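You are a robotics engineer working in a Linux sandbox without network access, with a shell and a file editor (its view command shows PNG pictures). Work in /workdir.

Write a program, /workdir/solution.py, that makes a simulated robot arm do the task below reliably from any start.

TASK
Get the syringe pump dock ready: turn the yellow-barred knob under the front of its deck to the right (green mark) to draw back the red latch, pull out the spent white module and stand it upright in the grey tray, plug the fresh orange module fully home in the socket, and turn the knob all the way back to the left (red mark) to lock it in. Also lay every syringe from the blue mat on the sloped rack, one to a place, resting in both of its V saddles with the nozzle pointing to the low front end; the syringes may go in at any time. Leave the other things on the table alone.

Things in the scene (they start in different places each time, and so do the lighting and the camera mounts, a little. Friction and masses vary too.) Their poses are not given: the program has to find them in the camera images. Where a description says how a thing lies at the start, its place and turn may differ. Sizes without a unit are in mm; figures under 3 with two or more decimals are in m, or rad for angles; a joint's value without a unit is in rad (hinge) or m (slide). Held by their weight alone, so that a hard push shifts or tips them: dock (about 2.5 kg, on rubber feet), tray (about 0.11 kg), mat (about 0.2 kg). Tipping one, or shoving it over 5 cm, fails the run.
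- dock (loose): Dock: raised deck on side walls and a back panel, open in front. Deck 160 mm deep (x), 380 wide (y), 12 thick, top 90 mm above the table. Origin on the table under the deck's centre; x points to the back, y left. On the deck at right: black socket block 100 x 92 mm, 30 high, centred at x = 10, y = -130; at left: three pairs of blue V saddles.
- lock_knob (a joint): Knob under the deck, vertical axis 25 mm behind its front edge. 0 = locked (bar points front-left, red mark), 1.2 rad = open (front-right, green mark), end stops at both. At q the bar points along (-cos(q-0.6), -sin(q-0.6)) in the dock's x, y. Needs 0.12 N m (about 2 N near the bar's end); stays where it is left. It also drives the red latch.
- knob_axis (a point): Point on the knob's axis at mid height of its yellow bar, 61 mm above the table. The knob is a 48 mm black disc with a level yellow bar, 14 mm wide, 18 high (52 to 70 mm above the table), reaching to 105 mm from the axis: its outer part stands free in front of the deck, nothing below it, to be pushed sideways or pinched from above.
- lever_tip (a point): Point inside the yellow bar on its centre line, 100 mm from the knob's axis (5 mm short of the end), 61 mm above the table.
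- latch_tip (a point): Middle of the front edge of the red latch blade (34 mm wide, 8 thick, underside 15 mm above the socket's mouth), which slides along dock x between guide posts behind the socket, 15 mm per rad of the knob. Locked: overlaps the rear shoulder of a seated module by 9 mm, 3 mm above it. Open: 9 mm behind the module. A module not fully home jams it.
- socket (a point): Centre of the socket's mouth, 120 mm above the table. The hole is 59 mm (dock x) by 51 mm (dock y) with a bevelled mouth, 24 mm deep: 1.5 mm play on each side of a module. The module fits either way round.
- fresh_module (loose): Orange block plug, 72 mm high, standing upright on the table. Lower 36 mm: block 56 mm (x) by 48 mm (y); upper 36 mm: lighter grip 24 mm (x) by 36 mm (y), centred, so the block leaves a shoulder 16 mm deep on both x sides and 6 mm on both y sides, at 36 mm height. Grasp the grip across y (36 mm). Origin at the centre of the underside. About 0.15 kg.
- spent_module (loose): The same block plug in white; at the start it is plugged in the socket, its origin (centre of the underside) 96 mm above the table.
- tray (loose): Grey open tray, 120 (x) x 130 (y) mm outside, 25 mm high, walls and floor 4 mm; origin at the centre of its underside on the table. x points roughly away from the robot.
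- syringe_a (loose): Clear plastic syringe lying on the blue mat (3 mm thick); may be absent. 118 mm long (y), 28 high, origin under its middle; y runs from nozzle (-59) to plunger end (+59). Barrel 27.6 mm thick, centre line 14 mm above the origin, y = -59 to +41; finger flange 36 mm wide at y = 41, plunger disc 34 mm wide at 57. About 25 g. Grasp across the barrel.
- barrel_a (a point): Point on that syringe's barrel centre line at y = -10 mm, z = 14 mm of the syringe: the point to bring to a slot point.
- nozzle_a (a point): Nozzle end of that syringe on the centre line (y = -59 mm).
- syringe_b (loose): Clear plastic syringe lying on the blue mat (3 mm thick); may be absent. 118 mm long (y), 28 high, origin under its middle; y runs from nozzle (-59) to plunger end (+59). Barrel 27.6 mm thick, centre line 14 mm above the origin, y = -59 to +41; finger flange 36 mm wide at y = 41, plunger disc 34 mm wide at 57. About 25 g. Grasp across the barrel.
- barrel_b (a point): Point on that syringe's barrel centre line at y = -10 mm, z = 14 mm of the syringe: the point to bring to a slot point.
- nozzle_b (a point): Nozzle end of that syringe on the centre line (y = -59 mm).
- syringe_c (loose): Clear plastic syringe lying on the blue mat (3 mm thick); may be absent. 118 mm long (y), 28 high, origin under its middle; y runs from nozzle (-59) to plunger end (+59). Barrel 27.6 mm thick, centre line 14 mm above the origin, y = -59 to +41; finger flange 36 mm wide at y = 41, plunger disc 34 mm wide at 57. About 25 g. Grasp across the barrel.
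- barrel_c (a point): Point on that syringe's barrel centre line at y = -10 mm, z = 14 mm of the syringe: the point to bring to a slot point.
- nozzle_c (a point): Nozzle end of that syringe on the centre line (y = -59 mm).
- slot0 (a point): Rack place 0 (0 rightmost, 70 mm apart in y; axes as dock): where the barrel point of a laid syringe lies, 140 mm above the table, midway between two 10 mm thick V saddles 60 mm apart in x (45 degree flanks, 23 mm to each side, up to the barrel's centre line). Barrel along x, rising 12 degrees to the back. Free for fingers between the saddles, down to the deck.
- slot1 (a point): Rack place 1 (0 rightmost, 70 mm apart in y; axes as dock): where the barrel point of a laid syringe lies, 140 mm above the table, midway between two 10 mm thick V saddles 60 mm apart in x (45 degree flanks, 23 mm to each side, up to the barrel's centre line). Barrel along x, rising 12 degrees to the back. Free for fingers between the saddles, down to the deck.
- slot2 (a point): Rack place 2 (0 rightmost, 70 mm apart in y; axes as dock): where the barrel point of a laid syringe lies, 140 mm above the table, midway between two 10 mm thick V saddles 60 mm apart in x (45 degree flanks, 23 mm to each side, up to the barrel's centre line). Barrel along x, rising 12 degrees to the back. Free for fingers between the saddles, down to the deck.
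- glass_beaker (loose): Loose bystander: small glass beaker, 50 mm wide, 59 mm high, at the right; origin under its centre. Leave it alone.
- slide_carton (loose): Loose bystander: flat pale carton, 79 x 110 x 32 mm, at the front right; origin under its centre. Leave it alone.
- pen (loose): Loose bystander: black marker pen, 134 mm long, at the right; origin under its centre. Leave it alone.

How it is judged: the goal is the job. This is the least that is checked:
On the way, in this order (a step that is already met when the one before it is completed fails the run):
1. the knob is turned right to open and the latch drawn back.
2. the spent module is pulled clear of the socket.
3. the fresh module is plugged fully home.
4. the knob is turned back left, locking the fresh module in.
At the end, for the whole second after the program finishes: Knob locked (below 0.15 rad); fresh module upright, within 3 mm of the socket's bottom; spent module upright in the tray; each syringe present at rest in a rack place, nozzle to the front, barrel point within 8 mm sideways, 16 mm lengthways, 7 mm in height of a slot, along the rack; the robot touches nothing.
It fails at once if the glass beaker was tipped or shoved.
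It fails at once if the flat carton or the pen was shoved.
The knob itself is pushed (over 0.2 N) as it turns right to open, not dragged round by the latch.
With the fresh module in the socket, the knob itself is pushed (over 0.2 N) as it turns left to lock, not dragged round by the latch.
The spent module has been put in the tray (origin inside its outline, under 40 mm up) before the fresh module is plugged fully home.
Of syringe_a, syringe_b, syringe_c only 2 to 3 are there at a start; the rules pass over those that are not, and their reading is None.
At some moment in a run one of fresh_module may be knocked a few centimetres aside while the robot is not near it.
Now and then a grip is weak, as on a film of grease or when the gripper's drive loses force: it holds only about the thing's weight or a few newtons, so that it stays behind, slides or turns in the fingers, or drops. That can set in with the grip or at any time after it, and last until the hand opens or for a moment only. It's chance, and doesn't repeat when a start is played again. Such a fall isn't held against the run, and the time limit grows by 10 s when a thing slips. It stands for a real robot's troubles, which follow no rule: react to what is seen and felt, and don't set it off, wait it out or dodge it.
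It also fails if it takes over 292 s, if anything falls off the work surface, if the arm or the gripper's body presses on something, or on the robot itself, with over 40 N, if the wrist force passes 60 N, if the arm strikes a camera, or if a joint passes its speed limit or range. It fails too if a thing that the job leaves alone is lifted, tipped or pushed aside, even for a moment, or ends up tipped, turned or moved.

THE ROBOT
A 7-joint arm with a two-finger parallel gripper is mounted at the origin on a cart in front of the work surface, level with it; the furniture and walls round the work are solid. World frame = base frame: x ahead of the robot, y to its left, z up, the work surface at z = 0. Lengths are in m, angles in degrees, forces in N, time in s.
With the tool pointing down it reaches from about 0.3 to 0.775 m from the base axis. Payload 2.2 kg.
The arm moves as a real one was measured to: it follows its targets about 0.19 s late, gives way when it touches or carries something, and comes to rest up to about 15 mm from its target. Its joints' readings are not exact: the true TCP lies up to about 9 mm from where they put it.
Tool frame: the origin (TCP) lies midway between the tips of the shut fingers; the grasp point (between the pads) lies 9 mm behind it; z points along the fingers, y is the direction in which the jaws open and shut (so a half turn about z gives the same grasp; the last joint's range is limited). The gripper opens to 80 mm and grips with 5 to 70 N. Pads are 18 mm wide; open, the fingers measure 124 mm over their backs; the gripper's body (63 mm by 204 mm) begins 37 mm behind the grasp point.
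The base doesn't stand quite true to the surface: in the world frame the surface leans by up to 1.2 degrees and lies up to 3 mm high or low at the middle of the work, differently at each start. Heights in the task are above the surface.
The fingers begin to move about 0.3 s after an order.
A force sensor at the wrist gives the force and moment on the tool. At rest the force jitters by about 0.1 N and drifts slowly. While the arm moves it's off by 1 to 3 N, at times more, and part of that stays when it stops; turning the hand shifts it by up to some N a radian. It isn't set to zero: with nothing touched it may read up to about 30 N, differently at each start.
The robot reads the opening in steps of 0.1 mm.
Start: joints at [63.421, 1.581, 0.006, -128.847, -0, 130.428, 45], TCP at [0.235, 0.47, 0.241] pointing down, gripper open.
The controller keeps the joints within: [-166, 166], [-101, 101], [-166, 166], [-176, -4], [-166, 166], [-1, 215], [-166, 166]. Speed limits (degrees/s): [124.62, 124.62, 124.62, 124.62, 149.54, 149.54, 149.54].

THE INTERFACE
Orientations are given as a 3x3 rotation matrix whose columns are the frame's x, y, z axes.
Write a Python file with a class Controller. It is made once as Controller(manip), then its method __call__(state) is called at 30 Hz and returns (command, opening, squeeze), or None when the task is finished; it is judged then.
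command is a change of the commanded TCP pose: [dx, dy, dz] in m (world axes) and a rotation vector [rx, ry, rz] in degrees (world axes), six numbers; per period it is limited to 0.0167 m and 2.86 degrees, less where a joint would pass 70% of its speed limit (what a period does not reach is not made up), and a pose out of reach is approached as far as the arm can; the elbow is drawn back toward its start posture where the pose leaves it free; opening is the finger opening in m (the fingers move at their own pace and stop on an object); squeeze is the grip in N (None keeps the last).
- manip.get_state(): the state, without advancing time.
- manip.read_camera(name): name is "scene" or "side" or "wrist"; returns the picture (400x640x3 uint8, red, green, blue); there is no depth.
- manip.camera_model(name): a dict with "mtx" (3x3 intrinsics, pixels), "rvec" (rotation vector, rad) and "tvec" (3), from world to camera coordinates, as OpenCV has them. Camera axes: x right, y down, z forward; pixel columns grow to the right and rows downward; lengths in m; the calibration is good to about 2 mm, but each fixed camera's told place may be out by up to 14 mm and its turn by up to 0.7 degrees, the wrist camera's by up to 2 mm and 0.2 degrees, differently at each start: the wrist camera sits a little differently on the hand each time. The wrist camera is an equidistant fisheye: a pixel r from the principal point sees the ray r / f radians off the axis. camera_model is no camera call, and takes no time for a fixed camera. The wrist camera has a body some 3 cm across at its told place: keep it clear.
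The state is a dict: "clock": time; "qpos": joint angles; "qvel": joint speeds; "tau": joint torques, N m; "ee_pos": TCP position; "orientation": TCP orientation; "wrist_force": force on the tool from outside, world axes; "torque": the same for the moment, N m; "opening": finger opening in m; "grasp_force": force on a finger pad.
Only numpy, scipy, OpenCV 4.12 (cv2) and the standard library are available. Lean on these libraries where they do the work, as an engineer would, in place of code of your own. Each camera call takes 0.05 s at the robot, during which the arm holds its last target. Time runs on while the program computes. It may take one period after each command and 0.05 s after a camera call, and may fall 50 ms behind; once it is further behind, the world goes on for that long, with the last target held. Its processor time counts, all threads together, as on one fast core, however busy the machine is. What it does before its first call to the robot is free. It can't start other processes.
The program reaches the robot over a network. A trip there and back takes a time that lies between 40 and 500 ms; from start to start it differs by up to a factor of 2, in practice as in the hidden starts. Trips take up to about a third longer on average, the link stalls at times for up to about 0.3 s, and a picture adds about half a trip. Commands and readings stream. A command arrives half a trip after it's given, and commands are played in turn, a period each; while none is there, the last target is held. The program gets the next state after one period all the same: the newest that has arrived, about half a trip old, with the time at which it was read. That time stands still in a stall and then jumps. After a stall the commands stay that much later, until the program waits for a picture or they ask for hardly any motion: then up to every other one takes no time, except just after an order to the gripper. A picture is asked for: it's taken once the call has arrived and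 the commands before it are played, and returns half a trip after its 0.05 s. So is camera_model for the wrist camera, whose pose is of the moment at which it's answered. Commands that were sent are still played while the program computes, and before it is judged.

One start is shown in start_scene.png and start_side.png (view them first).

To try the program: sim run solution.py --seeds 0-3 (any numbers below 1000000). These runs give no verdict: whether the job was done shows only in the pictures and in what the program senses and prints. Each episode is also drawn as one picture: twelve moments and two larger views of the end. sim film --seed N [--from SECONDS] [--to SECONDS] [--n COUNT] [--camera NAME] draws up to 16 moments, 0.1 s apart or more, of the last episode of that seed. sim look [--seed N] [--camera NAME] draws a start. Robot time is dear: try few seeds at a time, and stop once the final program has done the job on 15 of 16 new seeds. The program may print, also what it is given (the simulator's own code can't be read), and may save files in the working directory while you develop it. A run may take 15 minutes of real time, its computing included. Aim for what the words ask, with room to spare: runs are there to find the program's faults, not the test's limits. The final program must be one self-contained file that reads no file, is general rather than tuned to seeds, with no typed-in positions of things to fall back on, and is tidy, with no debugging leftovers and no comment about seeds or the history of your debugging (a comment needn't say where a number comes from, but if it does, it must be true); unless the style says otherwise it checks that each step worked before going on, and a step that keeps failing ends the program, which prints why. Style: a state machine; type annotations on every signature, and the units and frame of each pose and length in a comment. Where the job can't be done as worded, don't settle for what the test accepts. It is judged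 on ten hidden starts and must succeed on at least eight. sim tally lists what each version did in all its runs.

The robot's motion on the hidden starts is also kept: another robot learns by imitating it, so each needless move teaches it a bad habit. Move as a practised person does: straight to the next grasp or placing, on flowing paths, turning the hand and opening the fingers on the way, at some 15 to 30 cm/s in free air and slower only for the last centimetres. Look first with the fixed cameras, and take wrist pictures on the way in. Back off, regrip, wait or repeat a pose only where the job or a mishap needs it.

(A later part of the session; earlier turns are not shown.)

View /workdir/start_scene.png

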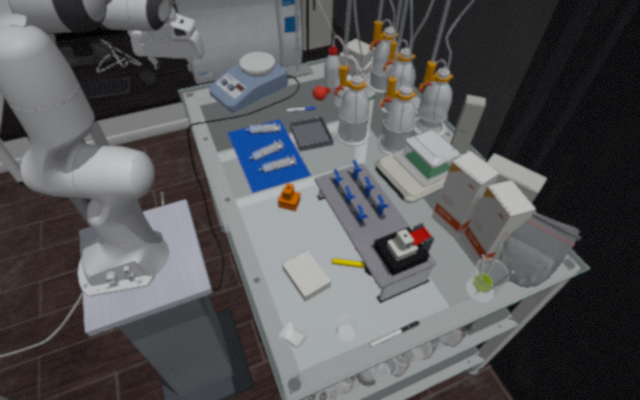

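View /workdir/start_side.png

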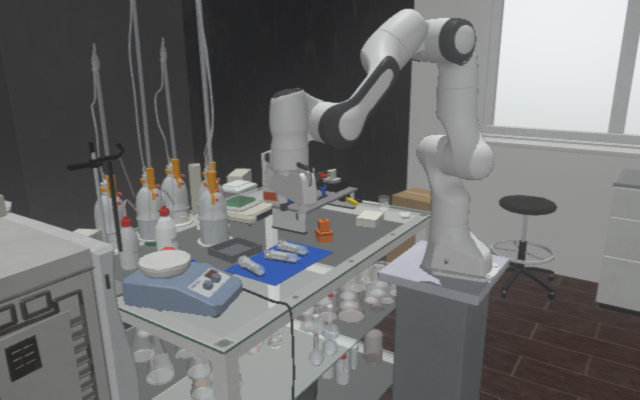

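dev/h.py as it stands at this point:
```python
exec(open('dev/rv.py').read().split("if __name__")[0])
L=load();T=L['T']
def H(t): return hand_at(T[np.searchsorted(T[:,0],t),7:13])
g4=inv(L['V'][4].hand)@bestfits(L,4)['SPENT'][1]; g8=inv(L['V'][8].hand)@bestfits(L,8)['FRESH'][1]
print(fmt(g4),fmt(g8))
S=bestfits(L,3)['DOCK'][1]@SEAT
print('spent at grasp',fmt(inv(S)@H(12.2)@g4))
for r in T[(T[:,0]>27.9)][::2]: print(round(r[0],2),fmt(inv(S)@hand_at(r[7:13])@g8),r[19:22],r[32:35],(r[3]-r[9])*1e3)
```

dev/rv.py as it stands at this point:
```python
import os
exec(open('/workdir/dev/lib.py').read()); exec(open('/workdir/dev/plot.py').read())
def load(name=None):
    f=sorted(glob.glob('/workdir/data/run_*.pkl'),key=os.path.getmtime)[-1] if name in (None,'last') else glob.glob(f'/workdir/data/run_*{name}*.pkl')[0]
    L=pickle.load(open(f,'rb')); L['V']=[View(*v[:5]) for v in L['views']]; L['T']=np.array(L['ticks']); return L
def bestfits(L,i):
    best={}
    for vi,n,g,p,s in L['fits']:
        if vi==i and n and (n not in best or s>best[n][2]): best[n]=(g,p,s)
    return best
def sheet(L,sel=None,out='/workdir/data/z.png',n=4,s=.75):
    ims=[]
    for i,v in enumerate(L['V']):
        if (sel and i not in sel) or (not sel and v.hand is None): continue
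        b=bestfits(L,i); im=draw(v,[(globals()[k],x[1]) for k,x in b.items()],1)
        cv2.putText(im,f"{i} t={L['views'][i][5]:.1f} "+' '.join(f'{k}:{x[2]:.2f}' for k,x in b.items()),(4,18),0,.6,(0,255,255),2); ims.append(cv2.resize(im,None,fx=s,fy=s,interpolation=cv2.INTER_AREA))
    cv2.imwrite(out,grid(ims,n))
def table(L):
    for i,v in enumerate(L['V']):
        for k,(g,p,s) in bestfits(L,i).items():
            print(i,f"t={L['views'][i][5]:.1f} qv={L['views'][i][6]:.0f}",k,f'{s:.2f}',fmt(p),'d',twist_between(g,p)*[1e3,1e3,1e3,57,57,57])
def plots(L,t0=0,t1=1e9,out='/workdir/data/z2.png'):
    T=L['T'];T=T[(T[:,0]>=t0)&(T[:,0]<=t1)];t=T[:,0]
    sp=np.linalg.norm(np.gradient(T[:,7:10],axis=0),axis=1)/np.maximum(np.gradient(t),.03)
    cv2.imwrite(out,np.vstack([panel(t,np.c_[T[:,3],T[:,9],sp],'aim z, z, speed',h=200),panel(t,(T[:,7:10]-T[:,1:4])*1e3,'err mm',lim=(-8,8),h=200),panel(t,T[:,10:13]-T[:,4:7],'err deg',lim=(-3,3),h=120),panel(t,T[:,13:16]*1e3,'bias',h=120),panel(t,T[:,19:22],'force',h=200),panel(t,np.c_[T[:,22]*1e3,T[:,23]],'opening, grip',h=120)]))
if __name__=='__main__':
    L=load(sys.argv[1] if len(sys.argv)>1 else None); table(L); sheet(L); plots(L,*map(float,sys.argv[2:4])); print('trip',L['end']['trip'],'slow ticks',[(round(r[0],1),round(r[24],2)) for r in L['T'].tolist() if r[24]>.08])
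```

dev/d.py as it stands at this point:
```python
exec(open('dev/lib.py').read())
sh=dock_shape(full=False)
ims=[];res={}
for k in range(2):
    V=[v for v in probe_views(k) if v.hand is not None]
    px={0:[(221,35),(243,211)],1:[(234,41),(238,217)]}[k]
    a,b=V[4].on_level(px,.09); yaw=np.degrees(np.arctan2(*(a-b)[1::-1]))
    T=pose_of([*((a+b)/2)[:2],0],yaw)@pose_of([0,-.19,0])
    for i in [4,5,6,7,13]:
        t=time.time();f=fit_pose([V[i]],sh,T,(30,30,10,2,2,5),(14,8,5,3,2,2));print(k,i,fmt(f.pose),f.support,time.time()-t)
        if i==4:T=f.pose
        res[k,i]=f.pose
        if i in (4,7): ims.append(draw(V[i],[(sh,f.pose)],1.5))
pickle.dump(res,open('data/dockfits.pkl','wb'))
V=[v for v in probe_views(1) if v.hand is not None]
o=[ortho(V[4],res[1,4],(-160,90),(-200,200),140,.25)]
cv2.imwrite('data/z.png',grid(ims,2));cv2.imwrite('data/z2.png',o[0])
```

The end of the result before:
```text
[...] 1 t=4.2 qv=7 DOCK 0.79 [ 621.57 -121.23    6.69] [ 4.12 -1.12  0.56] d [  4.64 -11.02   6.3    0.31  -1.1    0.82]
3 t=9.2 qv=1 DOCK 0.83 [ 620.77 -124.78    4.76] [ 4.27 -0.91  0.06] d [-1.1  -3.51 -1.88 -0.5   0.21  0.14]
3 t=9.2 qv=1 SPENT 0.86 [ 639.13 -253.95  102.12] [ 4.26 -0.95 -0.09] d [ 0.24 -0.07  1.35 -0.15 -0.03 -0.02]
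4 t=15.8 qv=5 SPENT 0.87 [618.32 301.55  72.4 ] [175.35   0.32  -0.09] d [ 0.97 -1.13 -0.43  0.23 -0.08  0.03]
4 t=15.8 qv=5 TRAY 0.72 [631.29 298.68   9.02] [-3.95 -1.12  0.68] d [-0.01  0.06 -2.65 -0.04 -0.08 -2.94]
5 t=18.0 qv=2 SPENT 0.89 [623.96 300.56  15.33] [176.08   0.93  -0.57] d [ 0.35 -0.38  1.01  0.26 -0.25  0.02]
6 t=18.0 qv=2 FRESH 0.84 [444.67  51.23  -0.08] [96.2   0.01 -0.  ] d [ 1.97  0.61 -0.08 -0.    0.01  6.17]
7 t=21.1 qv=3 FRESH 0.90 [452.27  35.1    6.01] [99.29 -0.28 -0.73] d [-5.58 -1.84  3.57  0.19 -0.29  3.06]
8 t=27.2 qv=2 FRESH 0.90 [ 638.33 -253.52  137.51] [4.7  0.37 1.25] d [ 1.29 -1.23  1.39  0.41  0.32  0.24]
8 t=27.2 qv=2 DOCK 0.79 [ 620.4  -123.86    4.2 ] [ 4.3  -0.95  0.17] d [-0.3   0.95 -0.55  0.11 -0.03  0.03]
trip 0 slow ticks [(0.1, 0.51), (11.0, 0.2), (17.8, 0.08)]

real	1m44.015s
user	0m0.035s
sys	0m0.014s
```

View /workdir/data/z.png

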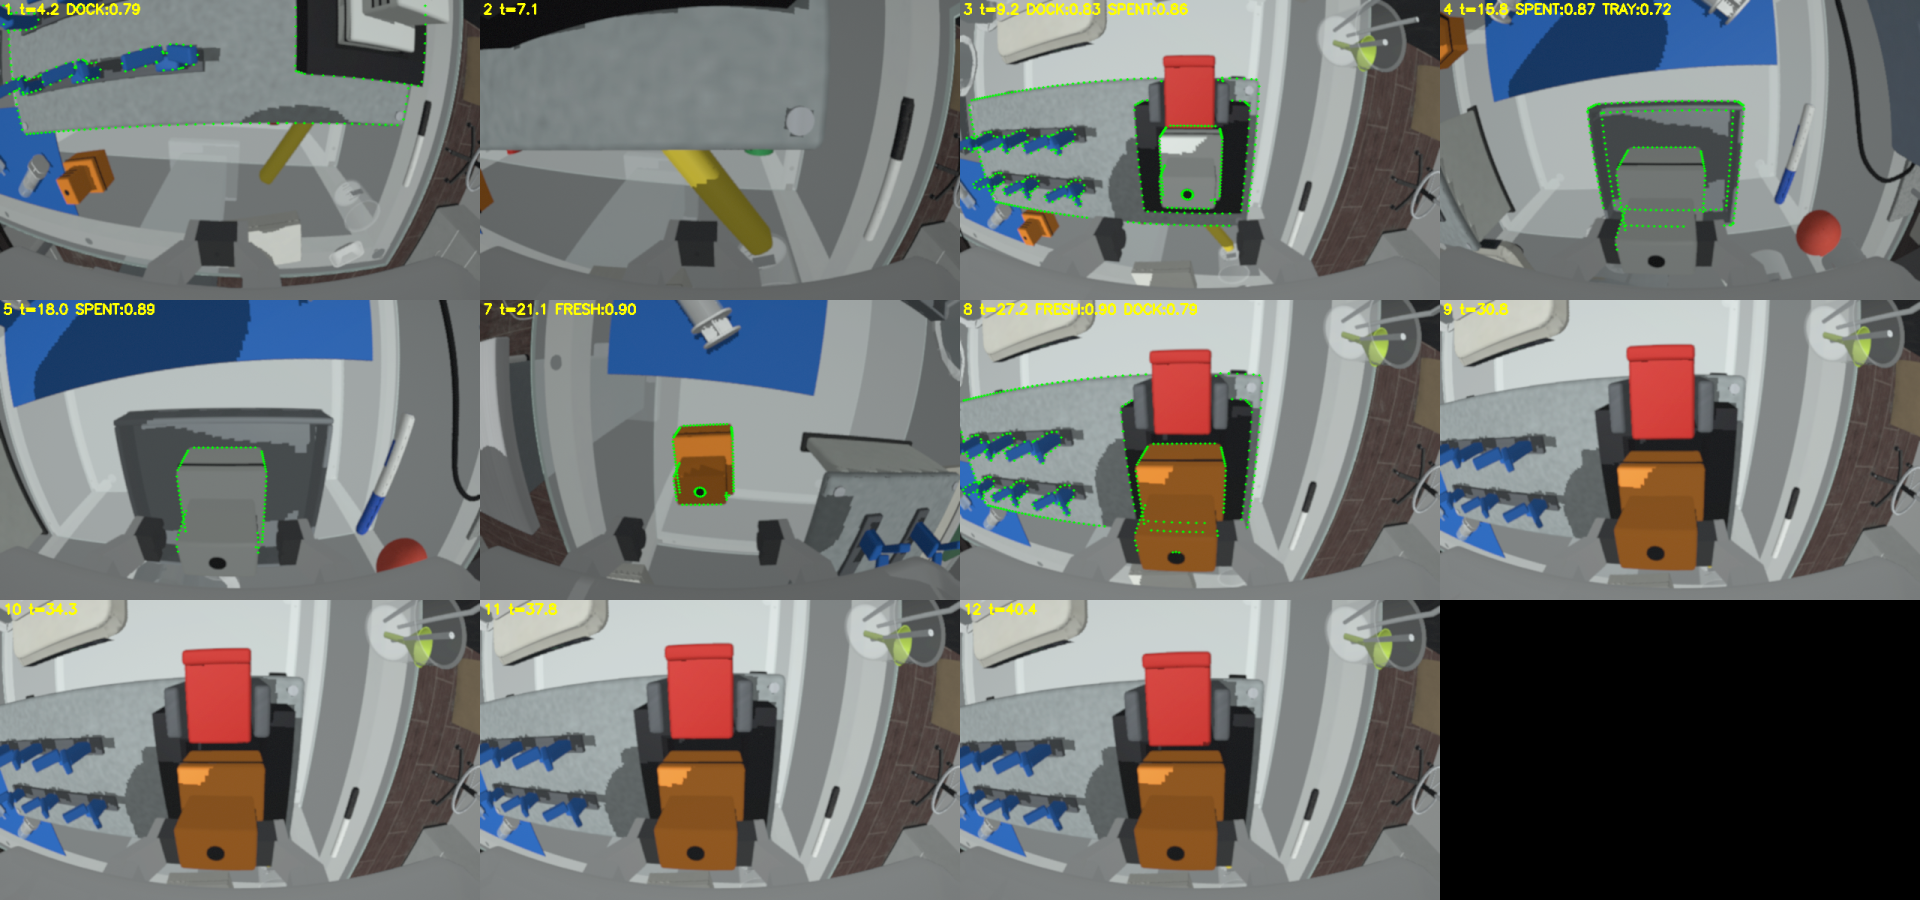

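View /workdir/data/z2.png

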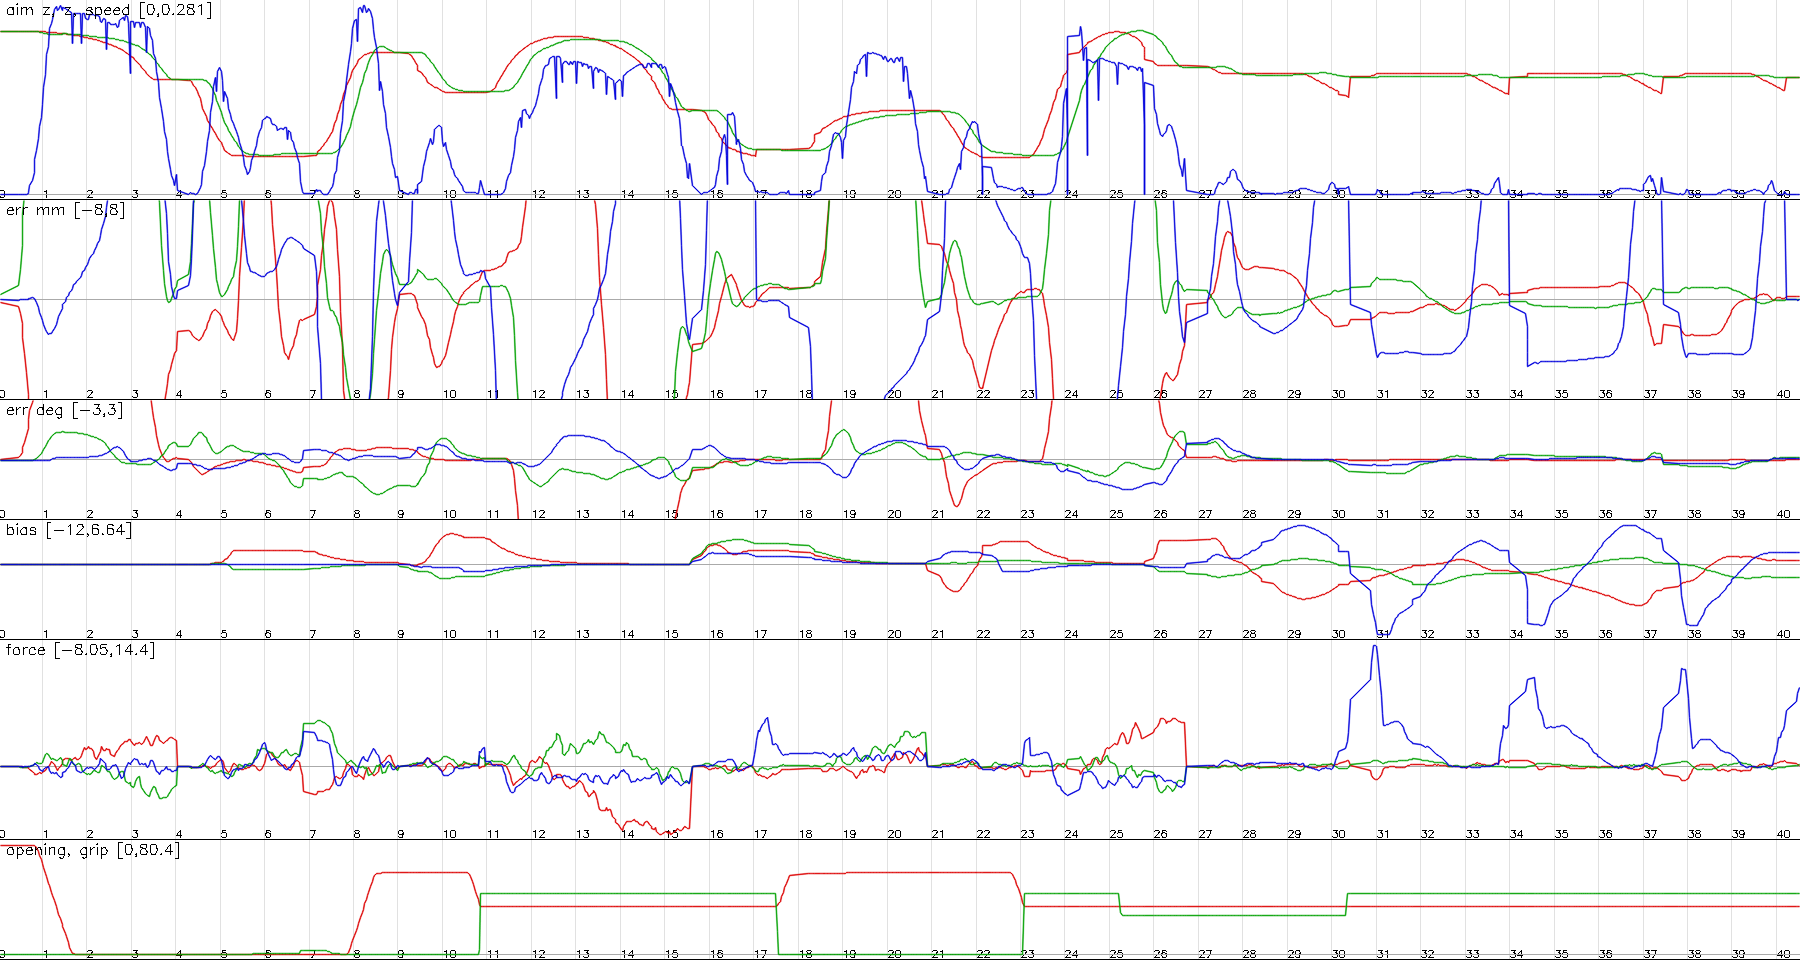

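```bash
cd /workdir; cat > dev/h.py <<'E'
exec(open('dev/rv.py').read().split("if __name__")[0])
L=load();T=L['T']
g8=inv(L['V'][8].hand)@bestfits(L,8)['FRESH'][1]; D=bestfits(L,8)['DOCK'][1]
ims=[]
for i in (8,9,10,11,12):
    v=L['V'][i]
    f=fit_pose([v],FRESH,v.hand@g8,(5,2,5,.7,6,.7),(10,6,3,2,2)); d=fit_pose([v],DOCK,D,(8,8,6,.7,.7,1.5),(6,3,2),[(MODULE_HULL,f.pose)])
    l=fit_pose([v],LATCH,d.pose@pose_of((.018,0,0)),(3,3,.1,.1,.1,.1),(6,3,2),[(MODULE_HULL,f.pose)])
    print(i,'grip',fmt(inv(v.hand)@f.pose),'rel',fmt(inv(d.pose@SEAT)@f.pose),'dock',fmt(d.pose),'latch',fmt(inv(d.pose)@l.pose),round(f.support,2),round(d.support,2))
    if i in (8,12): ims.append(draw(v,[(FRESH,f.pose),(DOCK,d.pose,[(MODULE_HULL,f.pose)])],3,gam=.5)[150:1150,500:1300])
v=L['V'][3];ims.append(draw(v,[(SPENT,bestfits(L,3)['SPENT'][1]),(DOCK,bestfits(L,3)['DOCK'][1])],3,gam=.5)[150:1150,700:1200])
cv2.imwrite('data/z.png',np.hstack(ims))
for r in T[(T[:,0]>24.9)&(T[:,0]<25.5)]: print(r[0],r[22]*1e3,r[23])
for r in T[(T[:,0]>29.3)&(T[:,0]<31.3)][::2]: print(round(r[0],2),fmt(inv(D@SEAT)@hand_at(r[7:13])@g8),r[19:22],r[32:35],r[23])
E
python3 dev/h.py
```

View /workdir/data/z.png

```text
8 grip [ 1.06  1.25 51.17] [  -0.31   -0.47 -179.58] rel [ 0.37 -0.26 37.58] [0.46 1.36 1.09] dock [ 620.43 -123.85    4.22] [ 4.3  -0.96  0.18] latch [18.17 -0.19  0.03] [ 0.03 -0.02 -0.06] 0.91 0.79
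9 grip [-5.11  1.15 50.56] [  -0.08   -7.85 -179.64] rel [-6.95  1.34 23.47] [-0.31  6.82 -0.28] dock [ 620.57 -124.22    4.28] [ 4.35 -1.    0.13] latch [18.18 -0.19  0.03] [ 0.   -0.02 -0.07] 0.9 0.79
10 grip [-4.81  1.23 50.43] [  -0.24   -7.71 -179.64] rel [-5.02 -0.51 23.12] [-0.05  7.61  0.07] dock [ 620.49 -124.27    4.2 ] [ 4.32 -1.01  0.12] latch [18.24 -0.21  0.03] [ 0.01 -0.02 -0.07] 0.91 0.76
11 grip [-4.95  1.17 50.62] [  -0.11   -7.69 -179.65] rel [-7.37  0.69 23.35] [-0.25  7.24 -0.16] dock [ 620.49 -124.15    4.38] [ 4.33 -1.03  0.16] latch [18.22 -0.18  0.03] [ 0.02 -0.02 -0.07] 0.91 0.79
12 grip [-4.79  1.19 50.46] [  -0.17   -7.67 -179.62] rel [-3.14 -0.57 22.97] [-0.12  7.37  0.11] dock [ 620.43 -124.31    4.22] [ 4.32 -0.97  0.1 ] latch [18.24 -0.11  0.01] [ 0.01 -0.01 -0.03] 0.91 0.77
24.9167 35.7 44.98111546039581
24.9583 35.7 44.98002469539642
24.9833 35.7 44.98086869716644
25.025 35.7 44.981204867362976
25.05 35.7 44.98067557811737
25.0917 35.7 44.98057544231415
25.125 35.7 44.98166263103485
25.1583 35.7 44.98110115528107
25.1833 35.7 44.97932732105255
25.2083 35.7 45.002179741859436
25.25 35.819 31.072896122932434
25.2917 35.819 29.19778436422348
25.325 35.819 28.919022381305695
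25.3583 35.819 28.852908611297607
25.3917 35.819 28.836938738822937
25.425 35.819 28.832789361476898
25.45 35.819 28.83146345615387
25.4917 35.819 28.83109152317047
29.33 [ 1.05 -0.44 27.19] [-0.01 -0.    0.  ] [ 0.09 -0.33  0.34] [ 0.06 -0.21 -0.05] 28.831755816936493
29.39 [ 0.72 -0.28 27.63] [-0.01 -0.01  0.  ] [0. 0. 0.] [ 0.07 -0.21 -0.06] 28.83160650730133
29.46 [ 0.37 -0.08 28.1 ] [-0.01 -0.02  0.01] [-0.05  0.07 -0.01] [ 0.08 -0.22 -0.07] 28.831794261932373
29.52 [ 0.05  0.08 28.49] [-0.01 -0.02  0.01] [-0.08  0.3  -0.1 ] [ 0.05 -0.22 -0.05] 28.831796050071716
29.6 [-0.25  0.22 28.81] [-0.   -0.03  0.01] [-0.13  0.31 -0.24] [ 0.06 -0.21 -0.05] 28.8316610455513
29.66 [-0.46  0.31 28.98] [-0.   -0.03  0.02] [-0.06  0.11 -0.35] [ 0.06 -0.2  -0.07] 28.831676244735718
29.73 [-0.71  0.42 29.12] [-0.   -0.03  0.02] [ 0.04  0.09 -0.39] [ 0.07 -0.2  -0.06] 28.83168339729309
29.79 [-0.87  0.5  29.19] [ 0.   -0.02  0.02] [ 0.03  0.23 -0.23] [ 0.07 -0.2  -0.06] 28.83149027824402
29.87 [-1.    0.59 29.13] [ 0.   -0.03  0.02] [ 0.04  0.27 -0.13] [ 0.08 -0.21 -0.06] 28.832057118415833
29.92 [-1.09  0.65 28.72] [ 0.   -0.05  0.02] [ 0.23  0.23 -0.22] [ 0.06 -0.21 -0.06] 28.831417858600616
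29.99 [-1.39  0.79 27.83] [-0.   -0.07  0.01] [ 0.29  0.36 -0.3 ] [ 0.07 -0.21 -0.06] 28.83163422346115
30.07 [-1.73  1.01 26.53] [ 0.   -0.12 -0.01] [0.15 0.18 0.29] [ 0.03 -0.24 -0.07] 28.83168786764145
30.13 [-1.54  0.92 25.88] [ 0.   -0.24 -0.07] [ 0.28 -0.13  1.3 ] [ 0.05 -0.28 -0.05] 28.83170574903488
30.15 [-1.5   0.91 25.73] [ 0.   -0.26 -0.08] [ 0.38 -0.19  1.8 ] [ 0.06 -0.3  -0.06] 28.83167177438736
30.15 [-1.5   0.91 25.73] [ 0.   -0.26 -0.08] [ 0.38 -0.19  1.8 ] [ 0.06 -0.3  -0.06] 28.83167177438736
30.31 [-1.17  0.94 24.24] [ 0.   -0.49 -0.18] [ 0.58 -0.18  2.12] [ 0.01 -0.38 -0.07] 28.831629753112793
30.38 [-0.94  0.91 23.53] [-0.   -0.6  -0.23] [ 0.8  -0.05  4.01] [ 0.19 -0.15 -0.08] 45.00127851963043
30.87 [-0.54  0.93 22.98] [-0.02 -0.65 -0.28] [-0.48  0.55 10.28] [ 0.37  0.55 -0.06] 45.00344932079315
30.94 [-0.54  0.93 22.98] [-0.02 -0.65 -0.28] [-1.39  0.79 14.29] [ 0.38  0.55 -0.05] 45.00362813472748
31.01 [-0.5   0.9  23.06] [-0.02 -0.66 -0.28] [-1.49  0.79 14.18] [ 0.4   0.55 -0.06] 45.0036495923996
31.08 [-0.26  0.69 23.57] [-0.01 -0.7  -0.32] [-1.24  0.64 10.82] [ 0.21  0.03 -0.06] 45.00119626522064
31.14 [-0.26  0.66 23.59] [-0.01 -0.7  -0.31] [-0.57  0.43  6.23] [ 0.23 -0.03 -0.05] 45.00132858753204
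31.21 [-0.27  0.65 23.57] [-0.01 -0.71 -0.3 ] [-0.14  0.45  4.91] [ 0.25 -0.02 -0.07] 45.00150203704834
31.28 [-0.28  0.65 23.56] [-0.   -0.71 -0.29] [-0.04  0.58  5.03] [ 0.28 -0.05 -0.06] 45.00153064727783
```

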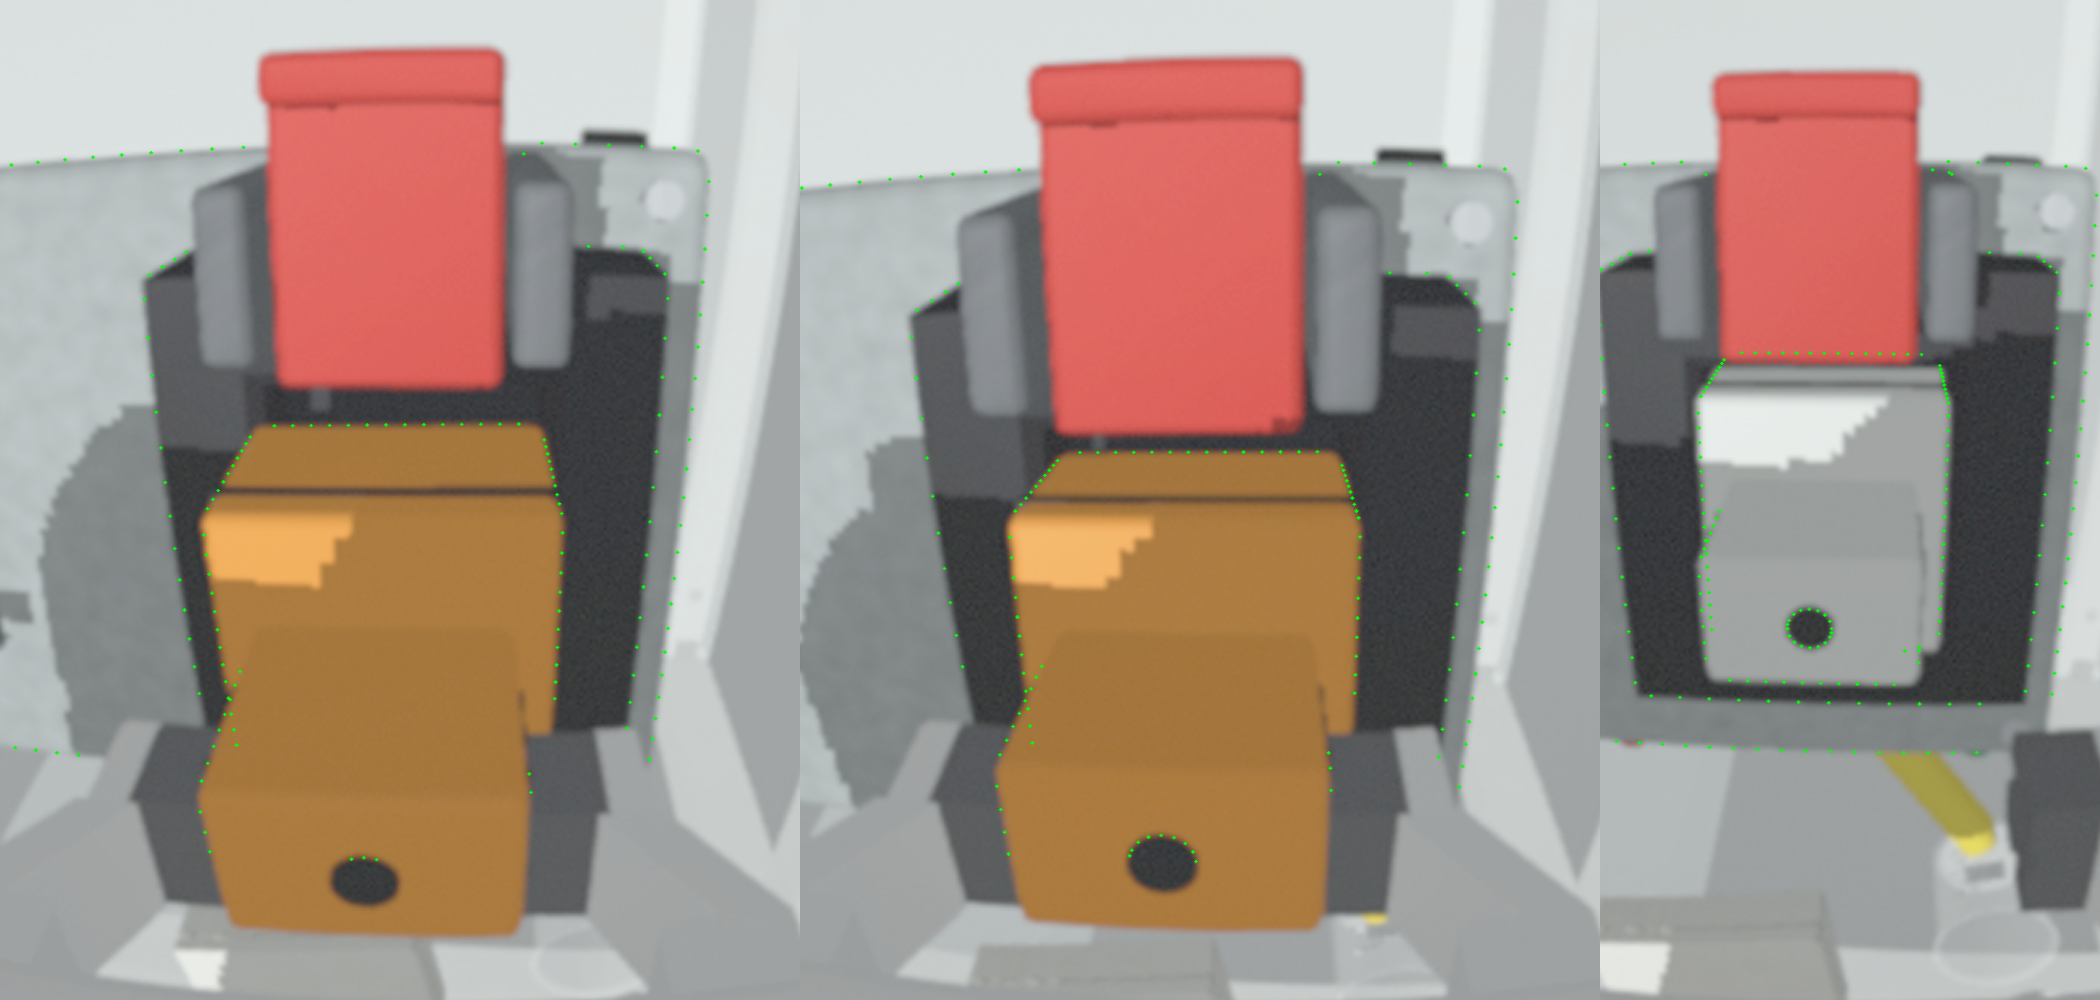

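```bash
cd /workdir; cat > dev/i.py <<'E'
exec(open('dev/rv.py').read().split("if __name__")[0])
from scipy.optimize import least_squares
res=pickle.load(open('data/dockfits.pkl','rb'))
VV=[[v for v in probe_views(k) if v.hand is not None] for k in range(2)]
DOT=Shape([rod((0,0,72.2),7.2,.4,Tone.BLACK)],.003)
sub={n:Shape([p for p in dock_parts() if p.tone in t]+[Part(p.outline,p.depth,p.frame,Tone.UNSEEN) for p in dock_parts() if p.tone not in t],.005) for n,t in dict(deck=[Tone.GREY],blk=[Tone.BLACK],blue=[Tone.BLUE]).items()}
for k in range(2):
    obs=[]
    for i in (4,5,6,7,13):
        v=VV[k][i];D=res[k,i];D=fit_pose([v],DOCK,D,(8,8,8,2,2,2),(6,3,2,2),[(MODULE_HULL,D@SEAT)]).pose
        D=fit_pose([v],DOCK,D,(8,8,8,2,2,2),(3,2,2),[(MODULE_HULL,D@SEAT)]).pose
        f=fit_pose([v],SPENT,D@SEAT,(5,5,5,.2,.2,1),(4,3,2,2),[(DOCK,D)])
        d=fit_pose([v],DOT,D@SEAT,(5,5,.1,.01,.01,.01),(4,3,2,2))
        obs.append((v,D,v.project(carry(d.pose,[0,0,.0724]))))
        print(k,i,fmt(D),'spent',fmt(inv(D@SEAT)@f.pose),round(f.support,2),{n:np.round(twist_between(D,fit_pose([v],s,D,(8,8,8,.01,.01,.01),(3,2,2),[(MODULE_HULL,D@SEAT)]).pose)[:3]*1e3,1).tolist() for n,s in sub.items()})
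    r=least_squares(lambda x:np.concatenate([v.project(carry(D,x))-u for v,D,u in obs]),[.01,-.13,.168]);print('dot',r.x*1e3,r.fun)
E
python3 dev/i.py
```

```text
0 4 [ 624.63 -120.44    6.81] [ 4.1  -1.2   0.32] spent [-0.35 -0.17  0.77] [-0.52  0.17 -0.05] 0.96 {'deck': [-0.1, 0.2, -0.5], 'blk': [-0.4, -1.9, -1.4], 'blue': [0.1, 0.1, 0.2]}
0 5 [ 623.68 -120.64    6.61] [ 4.18 -1.13  0.24] spent [-0.3   0.13  1.09] [-0.25  0.15 -0.07] 0.94 {'deck': [-0.0, 0.4, -0.6], 'blk': [-0.5, -1.4, -0.9], 'blue': [0.1, 0.1, 0.3]}
0 6 [ 621.82 -123.11    5.36] [ 4.   -1.05  0.29] spent [0.5  0.09 3.57] [ 0.1   0.1  -0.12] 0.86 {'deck': [0.0, 0.0, -0.4], 'blk': [-0.2, -0.1, 0.0], 'blue': [0.1, -0.2, 0.8]}
0 7 [ 620.71 -123.53    4.97] [ 4.05 -0.98  0.11] spent [ 0.33 -0.15  2.4 ] [ 0.17  0.21 -0.08] 0.77 {'deck': [0.0, 0.1, -0.2], 'blk': [-0.1, -0.1, 0.2], 'blue': [0.0, 0.0, 0.5]}
0 13 [ 625.28 -119.97    8.  ] [ 4.07 -1.36 -0.15] spent [-0.15  0.62  0.96] [-0.2  -0.   -0.06] 0.97 {'deck': [0.2, 0.2, -0.4], 'blk': [0.7, -1.9, -1.4], 'blue': [-0.4, 0.1, 0.6]}
dot [  10.01 -130.01  169.05] [-0.04 -0.04 -0.11 -0.13  0.05 -0.05 -0.07  0.05 -0.3  -0.06]
1 4 [ 597.2  -125.27    4.04] [-2.07 -0.24 -0.57] spent [-0.36 -1.69 -0.22] [-0.2   0.1  -0.04] 0.94 {'deck': [-0.1, 0.3, -0.5], 'blk': [-0.3, -2.0, -1.4], 'blue': [0.1, 0.1, 0.2]}
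1 5 [ 596.63 -125.64    3.92] [-1.97 -0.36 -0.72] spent [0.06 0.44 1.05] [ 0.09  0.11 -0.07] 0.91 {'deck': [-0.0, 0.4, -0.7], 'blk': [-0.6, -1.5, -1.3], 'blue': [0.1, 0.1, 0.3]}
1 6 [ 594.67 -128.02    2.38] [-2.19 -0.24 -0.63] spent [0.39 0.06 2.55] [ 0.23  0.22 -0.11] 0.72 {'deck': [0.0, 0.0, -0.5], 'blk': [-0.2, -0.1, -0.1], 'blue': [0.0, 0.3, 0.3]}
1 7 [ 593.74 -128.29    2.2 ] [-2.11 -0.19 -0.81] spent [ 0.88 -0.1   2.  ] [ 0.13  0.02 -0.09] 0.95 {'deck': [0.7, 0.2, 0.1], 'blk': [-0.4, -0.1, -0.1], 'blue': [-0.1, 0.1, 0.3]}
1 13 [ 596.33 -128.45    4.72] [-2.1   0.01 -1.03] spent [-0.74  1.51  1.89] [-0.04 -0.03 -0.06] 0.99 {'deck': [0.0, 0.1, -0.5], 'blk': [0.7, -1.7, -1.0], 'blue': [-0.2, 0.1, 0.3]}
dot [   9.86 -130.    169.05] [-0.13  0.    0.09  0.18  0.06  0.07 -0.02 -0.13  0.03  0.12]
```

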